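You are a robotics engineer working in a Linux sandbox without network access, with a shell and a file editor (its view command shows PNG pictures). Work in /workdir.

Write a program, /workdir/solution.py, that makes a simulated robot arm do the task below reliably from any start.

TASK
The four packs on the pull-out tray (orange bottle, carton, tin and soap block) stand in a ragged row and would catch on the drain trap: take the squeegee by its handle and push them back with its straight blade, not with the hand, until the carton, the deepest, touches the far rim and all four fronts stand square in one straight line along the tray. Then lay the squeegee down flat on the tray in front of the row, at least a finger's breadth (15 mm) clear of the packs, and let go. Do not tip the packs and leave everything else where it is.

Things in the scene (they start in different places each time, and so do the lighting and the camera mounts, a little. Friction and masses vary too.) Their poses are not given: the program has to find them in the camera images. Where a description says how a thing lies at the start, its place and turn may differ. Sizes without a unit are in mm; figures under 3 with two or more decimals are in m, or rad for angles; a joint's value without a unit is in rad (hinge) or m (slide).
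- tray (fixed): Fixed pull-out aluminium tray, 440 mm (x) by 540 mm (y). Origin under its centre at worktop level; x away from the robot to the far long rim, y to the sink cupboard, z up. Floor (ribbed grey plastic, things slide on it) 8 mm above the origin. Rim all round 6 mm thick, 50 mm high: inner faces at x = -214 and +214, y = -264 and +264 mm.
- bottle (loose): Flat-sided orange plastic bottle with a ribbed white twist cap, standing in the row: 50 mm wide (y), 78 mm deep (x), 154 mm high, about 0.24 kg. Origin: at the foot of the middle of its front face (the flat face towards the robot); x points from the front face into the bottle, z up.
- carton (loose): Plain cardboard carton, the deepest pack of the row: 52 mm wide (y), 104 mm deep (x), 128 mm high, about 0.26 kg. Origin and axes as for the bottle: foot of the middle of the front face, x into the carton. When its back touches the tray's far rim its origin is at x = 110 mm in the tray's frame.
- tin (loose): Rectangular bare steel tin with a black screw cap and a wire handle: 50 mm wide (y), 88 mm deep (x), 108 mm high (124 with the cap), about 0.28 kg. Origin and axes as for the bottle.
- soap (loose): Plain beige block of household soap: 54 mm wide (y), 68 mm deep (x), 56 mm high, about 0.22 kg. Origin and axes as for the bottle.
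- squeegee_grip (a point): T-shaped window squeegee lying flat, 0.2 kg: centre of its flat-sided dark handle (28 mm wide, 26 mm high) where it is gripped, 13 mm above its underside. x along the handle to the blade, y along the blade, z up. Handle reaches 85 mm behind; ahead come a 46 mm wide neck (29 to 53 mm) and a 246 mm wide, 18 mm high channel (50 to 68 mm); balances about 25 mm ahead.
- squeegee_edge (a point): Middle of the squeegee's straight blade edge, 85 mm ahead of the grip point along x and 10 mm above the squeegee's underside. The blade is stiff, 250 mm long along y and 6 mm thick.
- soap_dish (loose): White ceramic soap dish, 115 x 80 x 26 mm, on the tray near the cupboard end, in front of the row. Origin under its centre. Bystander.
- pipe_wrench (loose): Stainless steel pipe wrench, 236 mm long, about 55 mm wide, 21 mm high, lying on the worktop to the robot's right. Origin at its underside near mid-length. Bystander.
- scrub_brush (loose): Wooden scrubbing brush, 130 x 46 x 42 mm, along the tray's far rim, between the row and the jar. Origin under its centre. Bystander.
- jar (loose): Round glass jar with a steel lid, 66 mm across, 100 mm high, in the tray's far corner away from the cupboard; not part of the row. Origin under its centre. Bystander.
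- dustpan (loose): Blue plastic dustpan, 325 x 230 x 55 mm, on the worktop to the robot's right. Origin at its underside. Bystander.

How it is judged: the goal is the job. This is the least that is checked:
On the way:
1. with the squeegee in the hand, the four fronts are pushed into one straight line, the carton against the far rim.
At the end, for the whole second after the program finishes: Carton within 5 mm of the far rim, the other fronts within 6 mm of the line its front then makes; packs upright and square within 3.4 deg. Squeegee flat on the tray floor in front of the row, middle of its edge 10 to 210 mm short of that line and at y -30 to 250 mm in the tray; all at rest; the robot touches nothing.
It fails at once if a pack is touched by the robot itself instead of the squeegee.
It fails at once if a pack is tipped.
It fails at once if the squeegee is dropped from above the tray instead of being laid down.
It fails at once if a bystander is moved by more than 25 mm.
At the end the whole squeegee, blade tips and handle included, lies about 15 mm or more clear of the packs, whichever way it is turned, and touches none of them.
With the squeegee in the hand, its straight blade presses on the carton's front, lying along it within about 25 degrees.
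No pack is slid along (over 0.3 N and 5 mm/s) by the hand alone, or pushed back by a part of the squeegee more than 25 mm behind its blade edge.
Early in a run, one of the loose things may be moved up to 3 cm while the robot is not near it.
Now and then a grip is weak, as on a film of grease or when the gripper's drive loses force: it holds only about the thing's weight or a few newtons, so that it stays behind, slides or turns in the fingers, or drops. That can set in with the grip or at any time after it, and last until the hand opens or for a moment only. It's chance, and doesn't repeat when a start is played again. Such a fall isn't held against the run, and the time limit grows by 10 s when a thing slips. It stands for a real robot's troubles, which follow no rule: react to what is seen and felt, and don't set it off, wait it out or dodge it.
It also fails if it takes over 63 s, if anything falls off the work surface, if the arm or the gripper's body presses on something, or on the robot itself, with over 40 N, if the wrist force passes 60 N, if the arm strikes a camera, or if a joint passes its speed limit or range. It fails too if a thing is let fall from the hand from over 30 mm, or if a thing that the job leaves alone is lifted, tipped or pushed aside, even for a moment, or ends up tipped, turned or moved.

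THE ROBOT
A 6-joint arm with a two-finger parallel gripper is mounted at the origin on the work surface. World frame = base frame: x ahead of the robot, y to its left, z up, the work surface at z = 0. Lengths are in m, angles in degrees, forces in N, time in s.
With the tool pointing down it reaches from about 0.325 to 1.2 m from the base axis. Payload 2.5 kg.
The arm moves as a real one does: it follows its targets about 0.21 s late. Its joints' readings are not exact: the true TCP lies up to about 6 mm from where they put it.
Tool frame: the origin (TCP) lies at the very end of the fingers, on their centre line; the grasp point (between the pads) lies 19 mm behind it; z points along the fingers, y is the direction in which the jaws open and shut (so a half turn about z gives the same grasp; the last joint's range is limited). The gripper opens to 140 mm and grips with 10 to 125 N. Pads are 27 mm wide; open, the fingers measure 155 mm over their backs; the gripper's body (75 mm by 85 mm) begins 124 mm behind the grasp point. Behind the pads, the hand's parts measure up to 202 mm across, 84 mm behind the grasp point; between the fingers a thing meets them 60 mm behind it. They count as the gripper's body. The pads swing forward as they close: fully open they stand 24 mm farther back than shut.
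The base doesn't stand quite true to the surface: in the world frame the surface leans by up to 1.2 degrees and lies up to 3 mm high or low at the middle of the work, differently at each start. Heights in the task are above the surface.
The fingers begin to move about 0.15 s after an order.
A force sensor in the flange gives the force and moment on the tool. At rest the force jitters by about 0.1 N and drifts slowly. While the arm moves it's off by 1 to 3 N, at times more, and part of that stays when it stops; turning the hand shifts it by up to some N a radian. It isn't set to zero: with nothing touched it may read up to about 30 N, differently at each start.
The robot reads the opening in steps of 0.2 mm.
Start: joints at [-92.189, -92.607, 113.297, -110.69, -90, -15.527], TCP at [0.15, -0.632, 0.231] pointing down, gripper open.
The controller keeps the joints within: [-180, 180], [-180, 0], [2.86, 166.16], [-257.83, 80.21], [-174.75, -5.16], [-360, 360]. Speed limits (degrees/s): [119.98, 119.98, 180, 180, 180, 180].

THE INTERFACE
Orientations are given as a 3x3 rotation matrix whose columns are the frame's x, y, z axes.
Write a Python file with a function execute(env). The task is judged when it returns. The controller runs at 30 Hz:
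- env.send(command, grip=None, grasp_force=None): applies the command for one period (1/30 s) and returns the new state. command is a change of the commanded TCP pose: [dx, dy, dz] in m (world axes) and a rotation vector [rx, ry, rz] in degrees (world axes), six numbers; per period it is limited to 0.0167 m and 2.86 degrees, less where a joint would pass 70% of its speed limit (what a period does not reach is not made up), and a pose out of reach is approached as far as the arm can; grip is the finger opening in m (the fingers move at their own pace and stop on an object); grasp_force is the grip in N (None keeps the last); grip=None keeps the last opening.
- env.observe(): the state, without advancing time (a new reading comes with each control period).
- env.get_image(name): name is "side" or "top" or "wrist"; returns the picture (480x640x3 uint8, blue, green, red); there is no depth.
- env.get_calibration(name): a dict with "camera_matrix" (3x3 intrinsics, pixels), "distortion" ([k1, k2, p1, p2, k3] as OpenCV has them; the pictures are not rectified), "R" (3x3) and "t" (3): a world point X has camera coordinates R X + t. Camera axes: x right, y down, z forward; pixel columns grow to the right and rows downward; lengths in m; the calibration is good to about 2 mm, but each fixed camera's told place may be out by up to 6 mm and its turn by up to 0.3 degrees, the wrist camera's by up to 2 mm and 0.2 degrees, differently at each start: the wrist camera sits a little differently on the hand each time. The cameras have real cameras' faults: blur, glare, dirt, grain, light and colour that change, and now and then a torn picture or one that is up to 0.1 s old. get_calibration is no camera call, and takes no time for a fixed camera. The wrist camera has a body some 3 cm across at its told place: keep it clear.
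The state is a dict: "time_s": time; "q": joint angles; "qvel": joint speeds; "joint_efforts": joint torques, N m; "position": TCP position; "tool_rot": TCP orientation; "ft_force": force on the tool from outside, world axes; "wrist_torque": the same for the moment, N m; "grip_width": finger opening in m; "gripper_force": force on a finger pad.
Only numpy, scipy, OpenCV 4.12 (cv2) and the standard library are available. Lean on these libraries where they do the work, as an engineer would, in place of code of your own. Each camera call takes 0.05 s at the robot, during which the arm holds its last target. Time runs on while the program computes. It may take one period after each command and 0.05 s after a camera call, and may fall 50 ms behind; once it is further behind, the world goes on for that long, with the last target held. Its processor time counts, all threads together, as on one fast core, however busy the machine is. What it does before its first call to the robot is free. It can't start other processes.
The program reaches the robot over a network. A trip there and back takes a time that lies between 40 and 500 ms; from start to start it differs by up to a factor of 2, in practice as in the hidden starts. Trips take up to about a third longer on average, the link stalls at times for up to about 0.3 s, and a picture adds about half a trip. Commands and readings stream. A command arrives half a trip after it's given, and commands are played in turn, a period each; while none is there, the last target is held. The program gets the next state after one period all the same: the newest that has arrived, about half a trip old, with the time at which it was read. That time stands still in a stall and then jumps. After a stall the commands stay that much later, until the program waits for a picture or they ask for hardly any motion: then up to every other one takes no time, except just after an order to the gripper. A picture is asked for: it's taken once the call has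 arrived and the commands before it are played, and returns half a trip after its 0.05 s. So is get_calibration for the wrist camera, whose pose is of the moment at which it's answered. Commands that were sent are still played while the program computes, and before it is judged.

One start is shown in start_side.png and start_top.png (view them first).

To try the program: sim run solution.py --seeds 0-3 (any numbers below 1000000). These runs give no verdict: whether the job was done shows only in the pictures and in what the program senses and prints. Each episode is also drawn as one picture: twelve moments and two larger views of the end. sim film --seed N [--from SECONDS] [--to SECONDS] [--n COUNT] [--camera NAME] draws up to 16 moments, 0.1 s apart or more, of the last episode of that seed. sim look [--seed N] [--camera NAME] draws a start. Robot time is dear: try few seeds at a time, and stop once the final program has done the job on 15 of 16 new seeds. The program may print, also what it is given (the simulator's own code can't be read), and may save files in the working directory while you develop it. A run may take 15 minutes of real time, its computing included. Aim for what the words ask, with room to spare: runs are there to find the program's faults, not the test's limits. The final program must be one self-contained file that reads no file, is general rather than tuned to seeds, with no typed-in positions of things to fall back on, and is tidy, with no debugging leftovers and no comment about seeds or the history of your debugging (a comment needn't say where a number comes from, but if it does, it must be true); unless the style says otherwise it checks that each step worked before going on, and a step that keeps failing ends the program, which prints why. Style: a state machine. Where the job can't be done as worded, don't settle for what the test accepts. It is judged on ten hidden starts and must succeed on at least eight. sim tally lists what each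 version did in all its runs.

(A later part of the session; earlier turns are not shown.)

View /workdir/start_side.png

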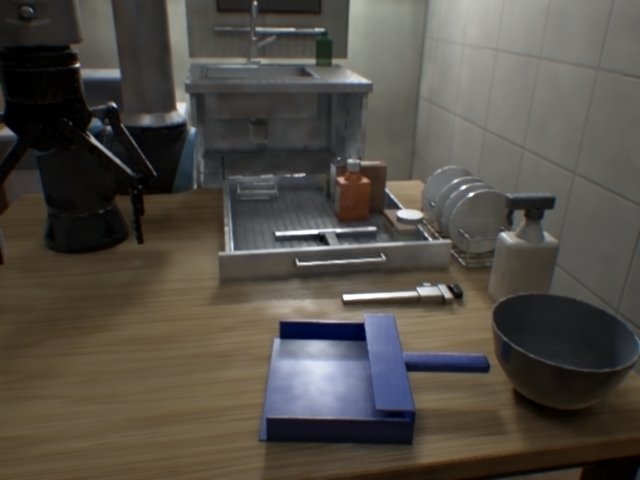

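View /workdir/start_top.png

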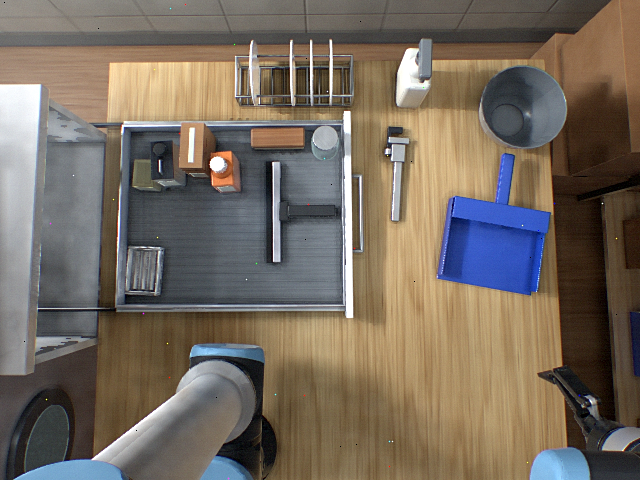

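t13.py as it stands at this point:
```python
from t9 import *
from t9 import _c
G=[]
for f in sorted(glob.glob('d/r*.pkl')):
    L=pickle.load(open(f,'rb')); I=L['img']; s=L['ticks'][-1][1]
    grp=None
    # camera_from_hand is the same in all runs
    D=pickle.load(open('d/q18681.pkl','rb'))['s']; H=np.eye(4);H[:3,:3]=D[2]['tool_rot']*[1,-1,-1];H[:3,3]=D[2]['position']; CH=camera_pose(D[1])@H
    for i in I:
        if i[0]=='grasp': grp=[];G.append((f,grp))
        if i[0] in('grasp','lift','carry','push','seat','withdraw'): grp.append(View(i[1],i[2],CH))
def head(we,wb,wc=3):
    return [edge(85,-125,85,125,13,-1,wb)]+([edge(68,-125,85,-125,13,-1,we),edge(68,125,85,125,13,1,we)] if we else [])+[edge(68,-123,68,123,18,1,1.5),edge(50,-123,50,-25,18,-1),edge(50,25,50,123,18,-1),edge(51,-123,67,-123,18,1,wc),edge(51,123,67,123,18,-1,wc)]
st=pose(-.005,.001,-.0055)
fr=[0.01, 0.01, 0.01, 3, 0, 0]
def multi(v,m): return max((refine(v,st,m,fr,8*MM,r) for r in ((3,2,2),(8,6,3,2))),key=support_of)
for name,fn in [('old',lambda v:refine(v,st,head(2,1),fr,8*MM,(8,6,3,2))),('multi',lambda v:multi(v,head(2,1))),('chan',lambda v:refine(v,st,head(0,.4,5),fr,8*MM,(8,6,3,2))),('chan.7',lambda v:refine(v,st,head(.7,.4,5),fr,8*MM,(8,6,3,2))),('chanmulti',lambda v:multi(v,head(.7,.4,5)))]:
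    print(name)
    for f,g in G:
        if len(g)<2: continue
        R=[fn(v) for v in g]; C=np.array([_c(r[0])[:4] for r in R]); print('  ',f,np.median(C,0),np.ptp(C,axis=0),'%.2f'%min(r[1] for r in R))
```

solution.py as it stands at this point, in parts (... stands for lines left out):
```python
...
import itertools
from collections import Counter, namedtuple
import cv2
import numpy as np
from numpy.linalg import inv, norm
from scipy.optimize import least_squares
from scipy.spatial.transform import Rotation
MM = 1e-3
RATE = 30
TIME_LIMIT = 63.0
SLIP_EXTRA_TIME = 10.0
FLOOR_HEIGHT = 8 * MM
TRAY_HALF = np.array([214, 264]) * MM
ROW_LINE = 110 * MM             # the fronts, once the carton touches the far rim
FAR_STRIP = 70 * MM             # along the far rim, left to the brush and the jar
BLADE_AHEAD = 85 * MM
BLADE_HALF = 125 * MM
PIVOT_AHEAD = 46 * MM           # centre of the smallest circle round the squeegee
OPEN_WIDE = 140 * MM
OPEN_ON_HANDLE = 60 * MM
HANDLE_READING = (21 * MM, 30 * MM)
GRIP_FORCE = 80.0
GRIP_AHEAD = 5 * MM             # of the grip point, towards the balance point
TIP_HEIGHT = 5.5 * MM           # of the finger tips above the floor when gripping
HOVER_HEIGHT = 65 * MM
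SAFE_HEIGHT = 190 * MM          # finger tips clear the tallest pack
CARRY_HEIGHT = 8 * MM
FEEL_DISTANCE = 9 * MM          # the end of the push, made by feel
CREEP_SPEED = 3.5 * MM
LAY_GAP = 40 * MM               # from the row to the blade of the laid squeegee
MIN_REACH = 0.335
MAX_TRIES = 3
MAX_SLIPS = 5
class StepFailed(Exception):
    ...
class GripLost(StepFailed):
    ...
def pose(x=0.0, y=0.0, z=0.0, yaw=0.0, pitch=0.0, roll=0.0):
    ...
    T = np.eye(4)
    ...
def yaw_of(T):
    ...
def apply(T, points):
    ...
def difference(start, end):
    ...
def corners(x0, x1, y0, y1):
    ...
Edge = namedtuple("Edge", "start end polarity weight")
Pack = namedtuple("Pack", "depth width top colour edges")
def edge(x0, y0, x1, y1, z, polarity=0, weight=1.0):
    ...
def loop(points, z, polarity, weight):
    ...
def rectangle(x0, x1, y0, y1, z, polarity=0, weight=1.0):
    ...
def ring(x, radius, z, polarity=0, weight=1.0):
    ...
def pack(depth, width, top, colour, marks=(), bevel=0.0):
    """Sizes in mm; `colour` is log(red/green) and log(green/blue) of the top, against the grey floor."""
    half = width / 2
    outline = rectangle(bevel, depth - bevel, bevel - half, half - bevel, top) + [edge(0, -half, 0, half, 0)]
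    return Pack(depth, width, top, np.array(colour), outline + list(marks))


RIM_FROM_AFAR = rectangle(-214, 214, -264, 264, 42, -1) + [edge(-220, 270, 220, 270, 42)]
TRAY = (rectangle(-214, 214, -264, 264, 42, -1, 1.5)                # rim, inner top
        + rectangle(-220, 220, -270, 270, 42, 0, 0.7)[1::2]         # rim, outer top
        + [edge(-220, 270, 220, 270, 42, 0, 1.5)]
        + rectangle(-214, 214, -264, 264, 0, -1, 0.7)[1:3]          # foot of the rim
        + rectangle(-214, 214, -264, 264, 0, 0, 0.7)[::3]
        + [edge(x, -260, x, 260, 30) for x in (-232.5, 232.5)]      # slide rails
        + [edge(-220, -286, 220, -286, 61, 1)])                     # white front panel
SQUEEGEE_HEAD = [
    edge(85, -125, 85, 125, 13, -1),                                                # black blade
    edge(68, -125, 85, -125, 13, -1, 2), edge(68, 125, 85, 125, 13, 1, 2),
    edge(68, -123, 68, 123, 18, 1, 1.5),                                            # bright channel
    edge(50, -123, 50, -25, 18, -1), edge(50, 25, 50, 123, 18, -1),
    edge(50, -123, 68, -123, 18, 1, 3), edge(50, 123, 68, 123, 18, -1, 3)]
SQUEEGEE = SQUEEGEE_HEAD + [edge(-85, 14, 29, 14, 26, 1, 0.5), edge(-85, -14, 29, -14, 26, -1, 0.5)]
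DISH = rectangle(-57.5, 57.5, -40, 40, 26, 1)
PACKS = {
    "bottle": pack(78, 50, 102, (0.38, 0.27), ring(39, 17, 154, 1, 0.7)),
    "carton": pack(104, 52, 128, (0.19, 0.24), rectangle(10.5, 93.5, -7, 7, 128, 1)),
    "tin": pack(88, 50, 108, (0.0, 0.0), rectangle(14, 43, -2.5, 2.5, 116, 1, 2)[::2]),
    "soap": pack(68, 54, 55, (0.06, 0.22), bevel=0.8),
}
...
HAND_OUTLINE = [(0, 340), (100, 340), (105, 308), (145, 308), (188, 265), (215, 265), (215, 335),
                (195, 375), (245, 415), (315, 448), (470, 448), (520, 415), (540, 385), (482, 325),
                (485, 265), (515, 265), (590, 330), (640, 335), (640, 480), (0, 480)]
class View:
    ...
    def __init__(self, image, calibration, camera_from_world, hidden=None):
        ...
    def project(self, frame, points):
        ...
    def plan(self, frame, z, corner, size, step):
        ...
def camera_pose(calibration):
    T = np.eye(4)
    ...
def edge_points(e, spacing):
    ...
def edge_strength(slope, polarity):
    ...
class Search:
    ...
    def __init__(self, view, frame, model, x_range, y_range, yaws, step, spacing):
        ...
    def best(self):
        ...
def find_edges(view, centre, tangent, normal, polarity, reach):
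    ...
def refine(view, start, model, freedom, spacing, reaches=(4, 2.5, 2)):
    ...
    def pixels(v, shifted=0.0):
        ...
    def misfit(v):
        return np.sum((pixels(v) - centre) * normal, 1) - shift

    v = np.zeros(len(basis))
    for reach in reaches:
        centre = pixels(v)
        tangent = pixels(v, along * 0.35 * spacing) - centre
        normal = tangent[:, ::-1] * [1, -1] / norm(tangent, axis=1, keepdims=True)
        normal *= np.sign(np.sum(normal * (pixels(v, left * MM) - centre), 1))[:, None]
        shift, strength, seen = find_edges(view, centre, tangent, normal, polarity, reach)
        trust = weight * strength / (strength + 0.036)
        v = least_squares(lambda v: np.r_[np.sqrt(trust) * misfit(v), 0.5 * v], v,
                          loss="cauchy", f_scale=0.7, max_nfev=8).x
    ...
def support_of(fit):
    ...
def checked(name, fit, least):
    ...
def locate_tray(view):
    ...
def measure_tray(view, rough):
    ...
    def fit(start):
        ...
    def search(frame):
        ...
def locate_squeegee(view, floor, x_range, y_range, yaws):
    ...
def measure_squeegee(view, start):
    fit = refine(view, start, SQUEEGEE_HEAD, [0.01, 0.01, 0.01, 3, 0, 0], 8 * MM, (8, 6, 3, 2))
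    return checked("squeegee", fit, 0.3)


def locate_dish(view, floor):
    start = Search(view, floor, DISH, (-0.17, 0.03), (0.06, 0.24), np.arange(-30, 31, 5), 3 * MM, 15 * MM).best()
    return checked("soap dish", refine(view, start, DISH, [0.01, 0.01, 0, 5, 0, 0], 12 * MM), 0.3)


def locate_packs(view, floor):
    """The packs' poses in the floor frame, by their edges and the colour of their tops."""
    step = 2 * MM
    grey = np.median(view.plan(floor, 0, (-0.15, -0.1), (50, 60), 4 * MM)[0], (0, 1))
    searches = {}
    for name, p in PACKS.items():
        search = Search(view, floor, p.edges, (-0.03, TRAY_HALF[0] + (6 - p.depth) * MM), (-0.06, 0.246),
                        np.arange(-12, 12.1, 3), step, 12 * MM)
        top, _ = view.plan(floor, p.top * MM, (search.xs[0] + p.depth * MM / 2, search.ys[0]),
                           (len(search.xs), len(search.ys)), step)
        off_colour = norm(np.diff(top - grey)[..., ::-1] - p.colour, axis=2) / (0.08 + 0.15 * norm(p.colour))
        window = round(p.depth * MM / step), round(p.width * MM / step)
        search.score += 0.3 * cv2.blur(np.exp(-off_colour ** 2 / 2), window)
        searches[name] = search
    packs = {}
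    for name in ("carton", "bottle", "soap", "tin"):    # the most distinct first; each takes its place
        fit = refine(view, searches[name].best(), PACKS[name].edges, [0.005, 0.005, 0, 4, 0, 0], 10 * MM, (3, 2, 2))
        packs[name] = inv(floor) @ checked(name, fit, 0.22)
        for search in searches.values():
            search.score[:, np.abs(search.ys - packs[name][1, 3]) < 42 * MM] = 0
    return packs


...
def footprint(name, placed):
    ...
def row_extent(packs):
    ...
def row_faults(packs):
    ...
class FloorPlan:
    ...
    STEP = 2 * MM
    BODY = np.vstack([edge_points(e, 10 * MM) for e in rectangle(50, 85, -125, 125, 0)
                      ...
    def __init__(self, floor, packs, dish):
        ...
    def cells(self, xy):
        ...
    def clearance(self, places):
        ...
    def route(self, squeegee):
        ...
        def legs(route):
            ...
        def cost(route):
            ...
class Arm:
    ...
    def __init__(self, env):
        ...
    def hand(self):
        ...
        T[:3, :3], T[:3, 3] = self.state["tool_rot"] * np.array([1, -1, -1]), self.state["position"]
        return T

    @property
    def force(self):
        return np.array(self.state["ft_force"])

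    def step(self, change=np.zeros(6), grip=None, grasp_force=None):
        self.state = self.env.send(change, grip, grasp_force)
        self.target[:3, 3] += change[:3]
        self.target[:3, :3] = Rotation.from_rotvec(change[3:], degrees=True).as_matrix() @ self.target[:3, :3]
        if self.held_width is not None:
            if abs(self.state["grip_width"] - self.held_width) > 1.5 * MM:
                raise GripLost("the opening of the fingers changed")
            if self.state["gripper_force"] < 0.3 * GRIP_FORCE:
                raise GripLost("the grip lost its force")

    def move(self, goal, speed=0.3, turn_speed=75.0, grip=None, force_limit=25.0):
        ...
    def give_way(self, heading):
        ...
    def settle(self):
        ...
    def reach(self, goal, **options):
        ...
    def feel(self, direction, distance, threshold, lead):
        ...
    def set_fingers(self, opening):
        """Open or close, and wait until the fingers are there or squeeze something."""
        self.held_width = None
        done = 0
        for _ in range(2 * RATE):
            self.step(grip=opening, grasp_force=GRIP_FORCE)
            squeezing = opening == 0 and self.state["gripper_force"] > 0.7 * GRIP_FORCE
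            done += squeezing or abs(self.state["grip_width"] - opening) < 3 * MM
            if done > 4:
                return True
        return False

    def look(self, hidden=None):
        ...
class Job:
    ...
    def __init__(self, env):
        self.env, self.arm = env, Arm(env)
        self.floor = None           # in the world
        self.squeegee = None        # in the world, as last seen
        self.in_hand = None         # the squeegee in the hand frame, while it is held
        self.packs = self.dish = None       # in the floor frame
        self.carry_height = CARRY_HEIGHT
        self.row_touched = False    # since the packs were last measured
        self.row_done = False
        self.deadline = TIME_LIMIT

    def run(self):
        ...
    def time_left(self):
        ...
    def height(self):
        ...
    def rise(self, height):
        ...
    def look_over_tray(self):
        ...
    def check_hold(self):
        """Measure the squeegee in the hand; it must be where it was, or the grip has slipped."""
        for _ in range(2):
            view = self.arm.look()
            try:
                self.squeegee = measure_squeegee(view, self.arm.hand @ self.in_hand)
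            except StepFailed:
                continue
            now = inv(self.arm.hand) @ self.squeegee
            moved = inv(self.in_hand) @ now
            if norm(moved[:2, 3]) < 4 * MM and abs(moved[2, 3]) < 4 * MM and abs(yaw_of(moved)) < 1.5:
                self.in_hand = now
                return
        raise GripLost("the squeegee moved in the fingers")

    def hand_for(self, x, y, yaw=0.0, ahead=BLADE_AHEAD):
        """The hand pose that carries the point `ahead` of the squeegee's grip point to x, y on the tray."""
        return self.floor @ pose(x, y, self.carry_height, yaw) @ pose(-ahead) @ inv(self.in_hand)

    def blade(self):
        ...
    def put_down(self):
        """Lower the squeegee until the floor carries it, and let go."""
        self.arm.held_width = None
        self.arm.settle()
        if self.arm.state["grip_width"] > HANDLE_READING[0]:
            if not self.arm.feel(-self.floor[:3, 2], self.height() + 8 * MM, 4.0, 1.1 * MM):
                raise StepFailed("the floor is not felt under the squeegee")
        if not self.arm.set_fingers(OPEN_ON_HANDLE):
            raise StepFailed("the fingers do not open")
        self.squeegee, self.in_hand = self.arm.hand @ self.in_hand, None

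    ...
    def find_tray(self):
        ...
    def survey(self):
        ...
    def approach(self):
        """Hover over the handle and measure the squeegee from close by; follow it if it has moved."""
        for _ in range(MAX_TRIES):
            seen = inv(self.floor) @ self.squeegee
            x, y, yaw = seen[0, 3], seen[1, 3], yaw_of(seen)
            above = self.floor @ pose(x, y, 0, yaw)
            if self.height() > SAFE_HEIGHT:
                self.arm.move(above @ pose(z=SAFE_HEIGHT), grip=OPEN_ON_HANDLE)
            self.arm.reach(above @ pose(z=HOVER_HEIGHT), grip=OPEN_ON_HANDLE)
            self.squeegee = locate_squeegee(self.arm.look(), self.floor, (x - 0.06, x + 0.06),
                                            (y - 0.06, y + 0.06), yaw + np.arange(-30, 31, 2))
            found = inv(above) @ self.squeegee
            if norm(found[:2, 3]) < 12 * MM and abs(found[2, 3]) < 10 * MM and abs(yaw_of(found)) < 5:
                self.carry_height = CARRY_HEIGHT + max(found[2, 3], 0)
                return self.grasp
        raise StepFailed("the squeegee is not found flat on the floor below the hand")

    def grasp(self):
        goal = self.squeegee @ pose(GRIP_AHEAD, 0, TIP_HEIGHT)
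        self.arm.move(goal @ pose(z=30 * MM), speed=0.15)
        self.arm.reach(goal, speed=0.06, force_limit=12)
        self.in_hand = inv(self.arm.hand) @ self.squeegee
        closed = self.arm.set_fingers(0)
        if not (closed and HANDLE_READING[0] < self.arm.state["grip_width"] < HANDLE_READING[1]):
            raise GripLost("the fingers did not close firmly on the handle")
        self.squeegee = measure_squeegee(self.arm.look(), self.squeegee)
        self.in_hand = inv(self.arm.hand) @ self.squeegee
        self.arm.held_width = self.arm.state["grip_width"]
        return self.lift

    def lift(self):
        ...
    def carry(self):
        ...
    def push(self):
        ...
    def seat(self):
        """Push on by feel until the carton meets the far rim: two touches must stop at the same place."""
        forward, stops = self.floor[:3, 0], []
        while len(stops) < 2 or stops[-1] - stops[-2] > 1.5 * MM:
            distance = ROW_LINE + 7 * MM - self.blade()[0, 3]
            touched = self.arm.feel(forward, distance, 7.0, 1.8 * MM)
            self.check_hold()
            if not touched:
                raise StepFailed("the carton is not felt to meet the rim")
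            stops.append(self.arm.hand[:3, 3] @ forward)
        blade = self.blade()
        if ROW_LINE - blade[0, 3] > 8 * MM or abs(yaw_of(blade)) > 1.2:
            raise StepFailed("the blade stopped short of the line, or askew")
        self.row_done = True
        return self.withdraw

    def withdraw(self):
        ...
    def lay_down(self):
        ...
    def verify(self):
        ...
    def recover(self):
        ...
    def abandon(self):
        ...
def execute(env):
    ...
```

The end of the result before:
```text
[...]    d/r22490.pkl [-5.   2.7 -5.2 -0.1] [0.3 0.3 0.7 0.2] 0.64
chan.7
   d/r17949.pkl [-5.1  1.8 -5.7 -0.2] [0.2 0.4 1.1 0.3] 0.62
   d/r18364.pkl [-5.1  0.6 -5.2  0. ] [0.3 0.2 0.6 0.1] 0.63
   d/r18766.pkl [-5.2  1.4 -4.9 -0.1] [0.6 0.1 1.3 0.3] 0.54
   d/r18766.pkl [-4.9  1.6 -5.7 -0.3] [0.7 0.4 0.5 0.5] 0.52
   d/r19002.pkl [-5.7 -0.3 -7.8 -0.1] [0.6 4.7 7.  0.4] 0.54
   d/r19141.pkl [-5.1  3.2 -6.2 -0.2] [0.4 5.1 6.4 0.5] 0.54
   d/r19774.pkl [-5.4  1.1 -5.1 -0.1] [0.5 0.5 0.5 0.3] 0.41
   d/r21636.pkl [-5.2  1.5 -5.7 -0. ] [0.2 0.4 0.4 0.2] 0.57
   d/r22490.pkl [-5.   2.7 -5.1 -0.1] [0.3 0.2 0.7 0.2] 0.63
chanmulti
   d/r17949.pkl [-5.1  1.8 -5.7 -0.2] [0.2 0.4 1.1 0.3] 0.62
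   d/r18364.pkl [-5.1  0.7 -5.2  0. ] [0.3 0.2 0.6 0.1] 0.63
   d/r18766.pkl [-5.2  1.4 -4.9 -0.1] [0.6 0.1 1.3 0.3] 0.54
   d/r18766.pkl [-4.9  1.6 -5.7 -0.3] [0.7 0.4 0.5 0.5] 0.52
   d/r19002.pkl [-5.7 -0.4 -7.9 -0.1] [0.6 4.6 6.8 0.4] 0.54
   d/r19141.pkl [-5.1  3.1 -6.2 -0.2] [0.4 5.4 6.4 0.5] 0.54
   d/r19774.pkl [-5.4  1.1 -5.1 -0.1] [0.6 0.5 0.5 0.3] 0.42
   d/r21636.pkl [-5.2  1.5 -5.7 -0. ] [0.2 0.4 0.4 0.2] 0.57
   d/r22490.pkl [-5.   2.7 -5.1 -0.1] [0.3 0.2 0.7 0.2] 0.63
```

```bash
cd /workdir; sed -i 's/loss="cauchy", f_scale=0.7, max_nfev=8/loss="cauchy", f_scale=0.35 * reach, max_nfev=12/' solution.py; python3 t13.py
```

```text
old
   d/r17949.pkl [-5.2  1.8 -5.7 -0.2] [0.2 0.4 1.2 0.3] 0.58
   d/r18364.pkl [-5.2  0.6 -5.1  0. ] [0.3 0.2 0.7 0.2] 0.56
   d/r18766.pkl [-5.3  1.4 -5.  -0.1] [0.6 0.1 1.4 0.3] 0.45
   d/r18766.pkl [-4.9  1.6 -5.6 -0.2] [0.6 0.3 0.5 0.4] 0.43
   d/r19002.pkl [-5.4  0.9 -5.9 -0.1] [0.2 0.2 0.4 0.4] 0.55
   d/r19141.pkl [-5.1  3.6 -5.9 -0.2] [0.2 0.8 0.8 0.5] 0.55
   d/r19774.pkl [-5.4  1.1 -4.9 -0.1] [0.5 0.3 0.4 0.1] 0.33
   d/r21636.pkl [-5.2  1.5 -5.7 -0. ] [0.2 0.4 0.4 0.1] 0.56
   d/r22490.pkl [-5.   2.7 -5.  -0.1] [0.2 0.3 0.9 0.2] 0.55
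multi
   d/r17949.pkl [-5.2  1.8 -5.7 -0.2] [0.2 0.4 1.2 0.3] 0.58
   d/r18364.pkl [-5.1  0.6 -5.1  0. ] [0.3 0.2 0.7 0.2] 0.57
   d/r18766.pkl [-5.3  1.4 -5.  -0.1] [0.5 0.1 1.4 0.3] 0.45
   d/r18766.pkl [-4.9  1.6 -5.6 -0.3] [0.6 0.3 0.5 0.5] 0.43
   d/r19002.pkl [-5.5  0.9 -5.9 -0.1] [0.5 4.  6.  0.4] 0.56
   d/r19141.pkl [-5.1  3.6 -5.9 -0.2] [0.2 0.8 0.8 0.5] 0.55
   d/r19774.pkl [-5.4  1.1 -4.9 -0.1] [0.5 0.4 0.4 0.2] 0.33
   d/r21636.pkl [-5.2  1.5 -5.7 -0. ] [0.2 0.4 0.4 0.1] 0.56
   d/r22490.pkl [-5.   2.7 -5.  -0.1] [0.2 0.3 0.9 0.2] 0.55
chan
   d/r17949.pkl [-5.1  1.9 -5.8 -0.2] [0.2 0.4 1.1 0.3] 0.63
   d/r18364.pkl [-5.1  0.6 -5.2  0. ] [0.3 0.2 0.7 0.1] 0.64
   d/r18766.pkl [-5.2  1.4 -5.  -0.1] [0.6 0.1 1.3 0.3] 0.54
   d/r18766.pkl [-4.9  1.6 -5.7 -0.3] [0.6 0.3 0.5 0.5] 0.52
   d/r19002.pkl [-5.4  0.9 -6.  -0.1] [0.3 0.3 0.3 0.4] 0.60
   d/r19141.pkl [-5.1  3.6 -6.2 -0.2] [0.2 0.7 0.9 0.5] 0.60
   d/r19774.pkl [-5.4  1.1 -5.1 -0.1] [0.4 0.7 0.6 0.5] 0.42
   d/r21636.pkl [-5.2  1.5 -5.8 -0. ] [0.2 0.4 0.4 0.2] 0.58
   d/r22490.pkl [-5.   2.7 -5.2 -0.1] [0.3 0.3 0.7 0.2] 0.64
chan.7
   d/r17949.pkl [-5.1  1.8 -5.7 -0.2] [0.2 0.4 1.1 0.3] 0.62
   d/r18364.pkl [-5.1  0.6 -5.2  0. ] [0.3 0.2 0.6 0.1] 0.63
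   d/r18766.pkl [-5.2  1.4 -4.9 -0.1] [0.6 0.1 1.3 0.3] 0.54
   d/r18766.pkl [-4.9  1.6 -5.7 -0.3] [0.6 0.3 0.5 0.5] 0.52
   d/r19002.pkl [-5.4  0.9 -5.9 -0.1] [0.3 0.3 0.3 0.4] 0.60
   d/r19141.pkl [-5.1  3.6 -5.8 -0.2] [0.2 0.9 0.9 0.5] 0.59
   d/r19774.pkl [-5.4  1.1 -5.  -0.1] [0.4 0.7 0.5 0.5] 0.41
   d/r21636.pkl [-5.2  1.5 -5.7 -0. ] [0.2 0.4 0.4 0.2] 0.57
   d/r22490.pkl [-5.   2.7 -5.1 -0.1] [0.3 0.2 0.7 0.2] 0.63
chanmulti
   d/r17949.pkl [-5.1  1.9 -5.7 -0.2] [0.2 0.4 1.1 0.3] 0.62
   d/r18364.pkl [-5.1  0.6 -5.2  0. ] [0.3 0.2 0.6 0.1] 0.63
   d/r18766.pkl [-5.2  1.4 -4.9 -0.1] [0.6 0.1 1.3 0.3] 0.54
   d/r18766.pkl [-4.9  1.6 -5.7 -0.3] [0.6 0.3 0.5 0.5] 0.52
   d/r19002.pkl [-5.4  0.9 -5.9 -0.1] [0.6 4.4 6.5 0.4] 0.60
   d/r19141.pkl [-5.1  3.6 -5.8 -0.2] [0.2 0.9 0.9 0.5] 0.59
   d/r19774.pkl [-5.4  1.1 -5.  -0.1] [0.6 0.7 0.5 0.5] 0.42
   d/r21636.pkl [-5.2  1.5 -5.7 -0. ] [0.2 0.4 0.4 0.2] 0.57
   d/r22490.pkl [-5.   2.7 -5.1 -0.1] [0.3 0.2 0.7 0.2] 0.63
```

```bash
cd /workdir; python3 - <<'E'
s=open('solution.py').read()
def rep(a,b):
    global s
    assert s.count(a)==1,a
    s=s.replace(a,b)
def between(a,b,t):
    global s
    i=s.index(a);j=s.index(b,i); s=s[:i]+t+s[j:]
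between("SQUEEGEE_HEAD = [","SQUEEGEE = ",'''SQUEEGEE_HEAD = [
    edge(85, -125, 85, 125, 13, -1, 0.4),                           # black blade, easily taken for its shadow
    edge(68, -125, 85, -125, 13, -1, 0.7), edge(68, 125, 85, 125, 13, 1, 0.7),
    edge(68, -123, 68, 123, 18, 1, 1.5),                            # bright channel
    edge(50, -123, 50, -25, 18, -1), edge(50, 25, 50, 123, 18, -1),
    edge(51, -123, 67, -123, 18, 1, 5), edge(51, 123, 67, 123, 18, -1, 5)]
''')
rep('''(8, 6, 3, 2))
    return checked("squeegee", fit, 0.3)''','''(8, 8, 5, 3, 2))
    return checked("squeegee", fit, 0.25)''')
rep("12 * MM), 0.3)","12 * MM), 0.25)")
rep("checked(name, fit, 0.22)","checked(name, fit, 0.17)")
rep("ROW_LINE + 7 * MM","ROW_LINE + 9 * MM")
rep("        self.packs = self.dish","        self.as_gripped = None      # the same when the fingers had just closed\n        self.packs = self.dish")
rep("moved = inv(self.in_hand) @ now","moved = inv(self.as_gripped) @ now")
rep('''        self.in_hand = inv(self.arm.hand) @ self.squeegee
        self.arm.held_width''','''        self.in_hand = self.as_gripped = inv(self.arm.hand) @ self.squeegee
        self.arm.held_width''')
rep("self.carry_height = CARRY_HEIGHT\n","self.rest_height = 0.0      # of the lying squeegee in the floor frame, as seen from close by\n")
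rep("self.carry_height = CARRY_HEIGHT + max(found[2, 3], 0)","self.rest_height = max(found[2, 3], 0)")
rep("        return self.floor @ pose(x, y, self.carry_height, yaw) @ pose(-ahead) @ inv(self.in_hand)","        height = self.rest_height + CARRY_HEIGHT\n        return self.floor @ pose(x, y, height, yaw) @ pose(-ahead) @ inv(self.in_hand)")
between("        if self.arm.state[\"grip_width\"] > HANDLE_READING[0]:","        if not self.arm.set_fingers(OPEN_ON",'''        down = -self.floor[:3, 2]
        drop = self.height() + self.in_hand[2, 3] - self.rest_height
        if self.arm.state["grip_width"] > HANDLE_READING[0] and drop > MM:
            landed = self.arm.feel(down, drop - 1.5 * MM, 3.0, 0.9 * MM)
            if not landed and self.arm.gripping and not self.arm.feel(down, 10 * MM, 3.0, 0.5 * MM):
                raise StepFailed("the floor is not felt under the squeegee")
''')
rep('''    def step(self, change''','''    @property
    def gripping(self):
        return self.state["gripper_force"] > 0.5 * GRIP_FORCE

    def step(self, change''')
rep('''if self.state["gripper_force"] < 0.3 * GRIP_FORCE:''',"if not self.gripping:")
rep('''            squeezing = opening == 0 and self.state["gripper_force"] > 0.7 * GRIP_FORCE
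            done += squeezing or''','''            done += (opening == 0 and self.gripping) or''')
open('solution.py','w').write(s)
E
python3 mkdev.py; cp dev.py inj.py; cat >> inj.py <<'E'
_s2=Arm.step; CNT=Counter(); PICK={}
def step2(self,change=np.zeros(6),grip=None,grasp_force=None):
    st=LOG.get('state'); CNT[st]+=1
    if not PICK:
        k=int(abs(self.env.get_calibration('top')['t'][0])*1e5)
        PICK['w']={19002:('carry',75),21636:('push',70),19141:('seat',60),17949:('withdraw',8)}[k]
    if (st,CNT[st])==PICK['w']: print('INJECT',st); grip=0.04
    _s2(self,change,grip,grasp_force)
Arm.step=step2
E
sim run inj.py --seeds 13-16 | cut -c1-190
```

```text
seed 13: ran (44.75 s, 1.68 s of it while the program computed)
  peaks (forces smoothed over 0.04 s; joint_speed as a share of its limit): {'wrist_N': 13.15, 'joint_speed': 0.46}
  printed:
    log 19002
      0.0 find_tray tray 0.74
      3.7 survey   floor [567.  -59.4   4.    0.1   0.1   0.7] dish [-120.1  208.5    0.3]
            carton [80.2  6.6 -0.2] bottle [ 89.6 208.5   5.4] soap [ 88.2 141.1   4.1] tin [65.2 78.7 -5.3]
            blade [-13.2 -71.8   0.7  94.3] tray 0.56 cart 0.45 bott 0.55 soap 0.56 tin 0.52 soap 0.81 sque 0.76
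      7.3 approach blade [-13.7 -73.4   2.9  94.1] sque 0.71
      9.8 grasp    blade [-14.3 -74.1   3.4  94.1] inhand [-5.4  0.9 -5.6  0.1] w 24.1 sque 0.69
     10.8 lift     blade [-14.8 -73.6  10.6  94.1] inhand [-5.4  0.8 -5.7  0.1] w 24.1 sque 0.69
    INJECT carry
     13.8 carry    blade [-22.9 -51.1  10.9  94.1] inhand [-5.4  0.8 -5.7  0.1] w 36.0 sque 0.68
    13.8 s, carry: the opening of the fingers changed
     18.1 recover  blade [ 19.  -90.    4.6  -0. ] 
     19.1 approach blade [ 20.9 -86.4   2.5   4.5] sque 0.72
     21.8 grasp    blade [ 21.1 -86.4   2.8   4.4] inhand [-5.2  0.5 -5.6 -0.1] w 24.1 sque 0.63
     22.8 lift     blade [ 20.5 -86.   10.    4.4] inhand [-5.3  0.3 -5.7 -0.1] w 24.1 sque 0.63
     25.2 carry    blade [ 26.6 107.5  10.    0. ] inhand [-5.3  0.3 -6.  -0.1] w 24.1 sque 0.60
     28.6 push     blade [100.7 107.7  10.1   0.1] inhand [-5.1  0.2 -5.9  0. ] w 24.1 sque 0.64
     33.2 seat     blade [109.3 107.5  10.1   0. ] inhand [-5.1  0.2 -6.  -0. ] w 24.1 sque 0.65 sque 0.65
     34.6 withdraw blade [ 69.7 107.6  10.3  -0. ] inhand [-5.3  0.3 -5.9 -0.1] w 24.1 sque 0.61
     39.3 lay_down blade [ 69.8 107.6   1.   -0. ] 
    Done: the row is square at the rim and the squeegee lies 40 mm clear of it.
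     42.8 verify   floor [567.3 -59.6   4.1   0.1   0.4   0.7] dish [-120.3  208.5    0.2]
            carton [111.1   6.6   0.1] bottle [112.7 209.   -0.1] soap [112.2 142.5  -0.7] tin [112.5  78.5  -0.6]
            blade [ 70.6 110.2   3.2  -0. ] tray 0.54 cart 0.47 bott 0.40 soap 0.59 tin 0.45 soap 0.83 sque 0.79
seed 14: ran (54.77 s, 2.58 s of it while the program computed)
  peaks (forces smoothed over 0.04 s; joint_speed as a share of its limit): {'wrist_N': 17.71, 'joint_speed': 0.48}
  printed:
    log 21636
      0.0 find_tray tray 0.68
      4.0 survey   floor [519.6   6.9   1.7   0.1  -0.7  -0.1] dish [-122.8  209.9   -3. ]
            carton [ 96.5 143.6  -3.7] bottle [60.4 12.4 -3.2] soap [ 76.3 208.5  -2.2] tin [53.5 79.7 -1.3]
            blade [-44.8 -83.    0.3 101.8] tray 0.51 cart 0.48 bott 0.52 soap 0.39 tin 0.54 soap 0.65 sque 0.75
      7.9 approach blade [-43.7 -83.8   1.7 101.6] sque 0.66
     10.4 grasp    blade [-44.8 -84.6   2.4 101.7] inhand [-5.2  1.5 -5.3  0. ] w 24.3 sque 0.60
     11.5 lift     blade [-45.2 -84.1   9.8 101.6] inhand [-5.1  1.5 -5.3  0. ] w 24.1 sque 0.59
     17.5 carry    blade [ 16.9 110.4   9.2  -0. ] inhand [-5.2  1.6 -5.6 -0.1] w 24.1 sque 0.59 sque 0.57 sque 0.58
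    INJECT push
     20.1 push     blade [ 16.9 110.4   9.2  -0. ] inhand [-5.2  1.6 -5.6 -0.1] w 26.5 
    20.1 s, push: the opening of the fingers changed
     24.8 recover  blade [ 79.1 110.5   3.3   0. ] 
     28.0 survey   floor [519.7   6.8   1.5   0.1  -0.7  -0.1] dish [-122.9  210.1   -3.1]
            carton [ 96.2 143.5  -3.7] bottle [87.8 13.2 -0.6] soap [ 86.7 210.   -3.6] tin [85.6 79.   0.4]
            blade [ 85.5 110.1   0.3  -0. ] tray 0.51 cart 0.49 bott 0.51 soap 0.38 tin 0.47 soap 0.66 sque 0.75
     31.9 approach blade [ 85.2 109.9   0.   -0. ] sque 0.72
     34.5 grasp    blade [ 85.6 110.6   0.3   0. ] inhand [-5.   0.7 -5.6  0. ] w 24.3 sque 0.69
     35.6 lift     blade [ 85.2 110.7   7.5   0.1] inhand [-4.9  0.7 -5.7  0.1] w 24.1 sque 0.66
     36.7 carry    blade [ 72.8 111.7   7.6  -0. ] inhand [-5.   0.8 -5.9  0. ] w 24.1 sque 0.65
     39.0 push     blade [100.6 111.6   7.9   0. ] inhand [-5.   0.7 -5.7  0. ] w 24.1 sque 0.66
     43.6 seat     blade [110.3 111.7   8.    0.1] inhand [-5.1  0.7 -5.7  0.1] w 24.1 sque 0.70 sque 0.69
     45.1 withdraw blade [ 69.8 111.7   7.5  -0.1] inhand [-5.2  0.8 -6.  -0. ] w 24.1 sque 0.66
     49.1 lay_down blade [ 69.9 111.6   0.2  -0.1] 
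    Done: the row is square at the rim and the squeegee lies 41 mm clear of it.
     52.6 verify   floor [519.6   6.8   1.5   0.1  -0.7  -0.1] dish [-122.9  210.1   -3. ]
            carton [111.5 143.5   0.1] bottle [112.5  13.1   0.9] soap [111.3 208.9  -1.2] tin [110.6  79.6  -0.6]
            blade [ 70.3 112.2  -0.2  -0.2] tray 0.48 cart 0.47 bott 0.52 soap 0.43 tin 0.54 soap 0.66 sque 0.75
seed 15: ran (58.1 s, 2.32 s of it while the program computed)
  peaks (forces smoothed over 0.04 s; joint_speed as a share of its limit): {'wrist_N': 19.19, 'joint_speed': 0.48}
  printed:
    log 19141
      0.0 find_tray tray 0.82
      3.8 survey   floor [507.1 -66.6   3.7   0.1  -0.4   1.1] dish [-130.6  214.4    1. ]
            carton [86.7 79.1  4.6] bottle [ 51.  145.8   4.1] soap [83.7  9.7  4.3] tin [ 75.3 212.5  -3.2]
            blade [-10.7 -75.2  -1.7  93.9] tray 0.49 cart 0.51 bott 0.44 soap 0.59 tin 0.54 soap 0.78 sque 0.76
      7.7 approach blade [ -9.8 -74.3   1.9  93.7] sque 0.70
     10.3 grasp    blade [-12.8 -74.9   2.1  93.8] inhand [-5.   3.3 -5.8  0.1] w 24.1 sque 0.62
     11.4 lift     blade [-13.4 -74.3   9.4  93.9] inhand [-5.1  3.2 -5.9  0.2] w 24.1 sque 0.62
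     17.4 carry    blade [ 13.1 111.1   9.1   0. ] inhand [-5.2  4.  -6.7 -0.3] w 24.1 sque 0.62 sque 0.62 sque 0.61
     21.9 push     blade [100.6 111.4  10.3   0.3] inhand [-5.1  3.8 -5.8 -0.1] w 24.1 sque 0.63
    INJECT seat
     24.1 seat     blade [100.6 111.4  10.3   0.3] inhand [-5.1  3.8 -5.8 -0.1] w 26.5 
    24.1 s, seat: the opening of the fingers changed
     29.0 recover  blade [ 93.8 111.1   3.5   0. ] 
     32.2 survey   floor [507.5 -66.8   3.7   0.1  -0.2   1.2] dish [-130.9  214.4    1.1]
            carton [105.3  79.6  -0.2] bottle [107.6 146.3   0.2] soap [105.6  10.1   0.3] tin [105.7 212.8   0.1]
            blade [103.6 108.7   1.8   0.1] tray 0.49 cart 0.50 bott 0.42 soap 0.56 tin 0.43 soap 0.80 sque 0.76
     35.9 approach blade [106.  111.3  -0.1   0.1] sque 0.75
     38.6 grasp    blade [106.5 114.5   0.2  -0.1] inhand [-5.   3.5 -5.7 -0.2] w 24.1 sque 0.67
     39.7 lift     blade [106.1 114.8   7.5  -0.1] inhand [-4.8  3.4 -5.6 -0.1] w 24.1 sque 0.66
     40.8 carry    blade [ 93.1 111.5   7.8  -0. ] inhand [-4.8  3.5 -5.7 -0.1] w 24.1 sque 0.60
     42.0 push     blade [100.8 111.5   7.9   0. ] inhand [-4.8  3.4 -5.6 -0.1] w 24.1 sque 0.60
     47.1 seat     blade [112.1 111.3   8.   -0. ] inhand [-4.9  3.3 -5.4 -0.2] w 24.1 sque 0.63 sque 0.63
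     48.6 withdraw blade [ 69.8 111.5   7.2  -0.1] inhand [-5.   3.5 -6.  -0.3] w 24.1 sque 0.59
     52.6 lay_down blade [ 69.9 111.5   0.1  -0.1] 
    Done: the row is square at the rim and the squeegee lies 42 mm clear of it.
     56.0 verify   floor [507.6 -66.9   3.8   0.1  -0.2   1.3] dish [-131.   214.4    1.1]
            carton [110.4  79.8  -0.1] bottle [106.  146.2   0.6] soap [110.9  10.1   0.3] tin [110.8 212.9   0.1]
            blade [ 67.8 109.1   0.8  -0.1] tray 0.48 cart 0.48 bott 0.35 soap 0.61 tin 0.42 soap 0.81 sque 0.77
seed 16: ran (58.95 s, 2.33 s of it while the program computed)
  peaks (forces smoothed over 0.04 s; joint_speed as a share of its limit): {'wrist_N': 18.66, 'joint_speed': 0.47}
  printed:
    log 17949
      0.0 find_tray tray 0.70
      4.0 survey   floor [542.4  10.3   5.1   0.1   0.1  -0.1] dish [-124.3  211.9    1.4]
            carton [57.8 78.2  2. ] bottle [91.7 12.7  3.2] soap [ 95.3 147.   -2.8] tin [ 68.5 209.9  -4.9]
            blade [-54.5 -81.1  -0.7  87.2] tray 0.48 cart 0.60 bott 0.47 soap 0.54 tin 0.49 soap 0.75 sque 0.79
      7.5 approach blade [-54.1 -80.6   1.8  87.2] sque 0.69
     10.0 grasp    blade [-55.4 -81.    2.5  87.3] inhand [-5.1  1.7 -5.3  0. ] w 24.1 sque 0.60
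     11.1 lift     blade [-55.9 -80.6  10.   87.3] inhand [-5.2  1.5 -5.2  0.1] w 24.1 sque 0.60
     16.9 carry    blade [ 20.8 111.4   9.6   0.1] inhand [-5.1  2.  -6.1 -0.2] w 24.1 sque 0.63 sque 0.64 sque 0.68
     20.5 push     blade [100.5 111.3  10.3   0.1] inhand [-5.3  1.8 -5.4 -0.2] w 24.1 sque 0.65
     24.9 seat     blade [109.  111.1  10.2  -0. ] inhand [-5.2  1.8 -5.5 -0.3] w 24.1 sque 0.65 sque 0.65
    INJECT withdraw
     25.4 withdraw blade [109.  111.1  10.2  -0. ] inhand [-5.2  1.8 -5.5 -0.3] w 28.0 
    25.4 s, withdraw: the opening of the fingers changed
     30.2 recover  blade [ 70.6 111.2   3.4  -0. ] 
    Not right: the squeegee lies 6 mm from the row, 1 mm up.
     33.4 verify   floor [542.3  10.3   4.9   0.1   0.1  -0.1] dish [-124.3  212.1    1.3]
            carton [110.7  78.2  -0. ] bottle [112.3  12.7   0.4] soap [111.1 146.2  -0.7] tin [111.4 209.7  -1.5]
            blade [103.2 109.1   0.9  -0.5] tray 0.49 cart 0.48 bott 0.47 soap 0.60 tin 0.46 soap 0.76 sque 0.71
     37.2 approach blade [102.5 110.   -0.2  -0.5] sque 0.69
     39.9 grasp    blade [103.1 111.2   0.5  -0.6] inhand [-4.8  1.3 -5.3 -0.1] w 24.3 sque 0.65
     40.3 lift     blade [103.1 111.2   0.5  -0.6] inhand [-4.8  1.3 -5.3 -0.1] w 26.8 
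    40.3 s, lift: the opening of the fingers changed
     43.1 recover  blade [102.6 111.2   3.9  -0.6] 
     44.0 approach blade [102.3 111.7   0.1  -0.5] sque 0.68
     46.8 grasp    blade [103.3 112.9   0.6  -0.6] inhand [-4.6  1.4 -5.4 -0.1] w 24.1 sque 0.66
     47.8 lift     blade [102.6 112.9   7.8  -0.6] inhand [-4.5  1.4 -5.5 -0.1] w 24.1 sque 0.65
     49.2 withdraw blade [ 70.  111.2   7.6  -0. ] inhand [-4.4  1.4 -5.8 -0.1] w 24.1 sque 0.69
     53.1 lay_down blade [ 70.1 111.2   0.5  -0. ] 
    Done: the row is square at the rim and the squeegee lies 39 mm clear of it.
     56.6 verify   floor [542.4  10.3   5.1   0.1   0.3  -0.1] dish [-124.5  211.8    1.3]
            carton [110.3  78.3   0. ] bottle [112.4  12.6   0.5] soap [111.3 146.5  -1.2] tin [110.9 209.4  -1. ]
            blade [ 70.9 109.8  -1.   -0.1] tray 0.50 cart 0.45 bott 0.47 soap 0.63 tin 0.46 soap 0.76 sque 0.78
seed 13 drawn, picture: /workdir/pics/film_29_13.png
seed 14 drawn, picture: /workdir/pics/film_29_14.png
seed 15 drawn, picture: /workdir/pics/film_29_15.png
seed 16 drawn, picture: /workdir/pics/film_29_16.png
4 run
```

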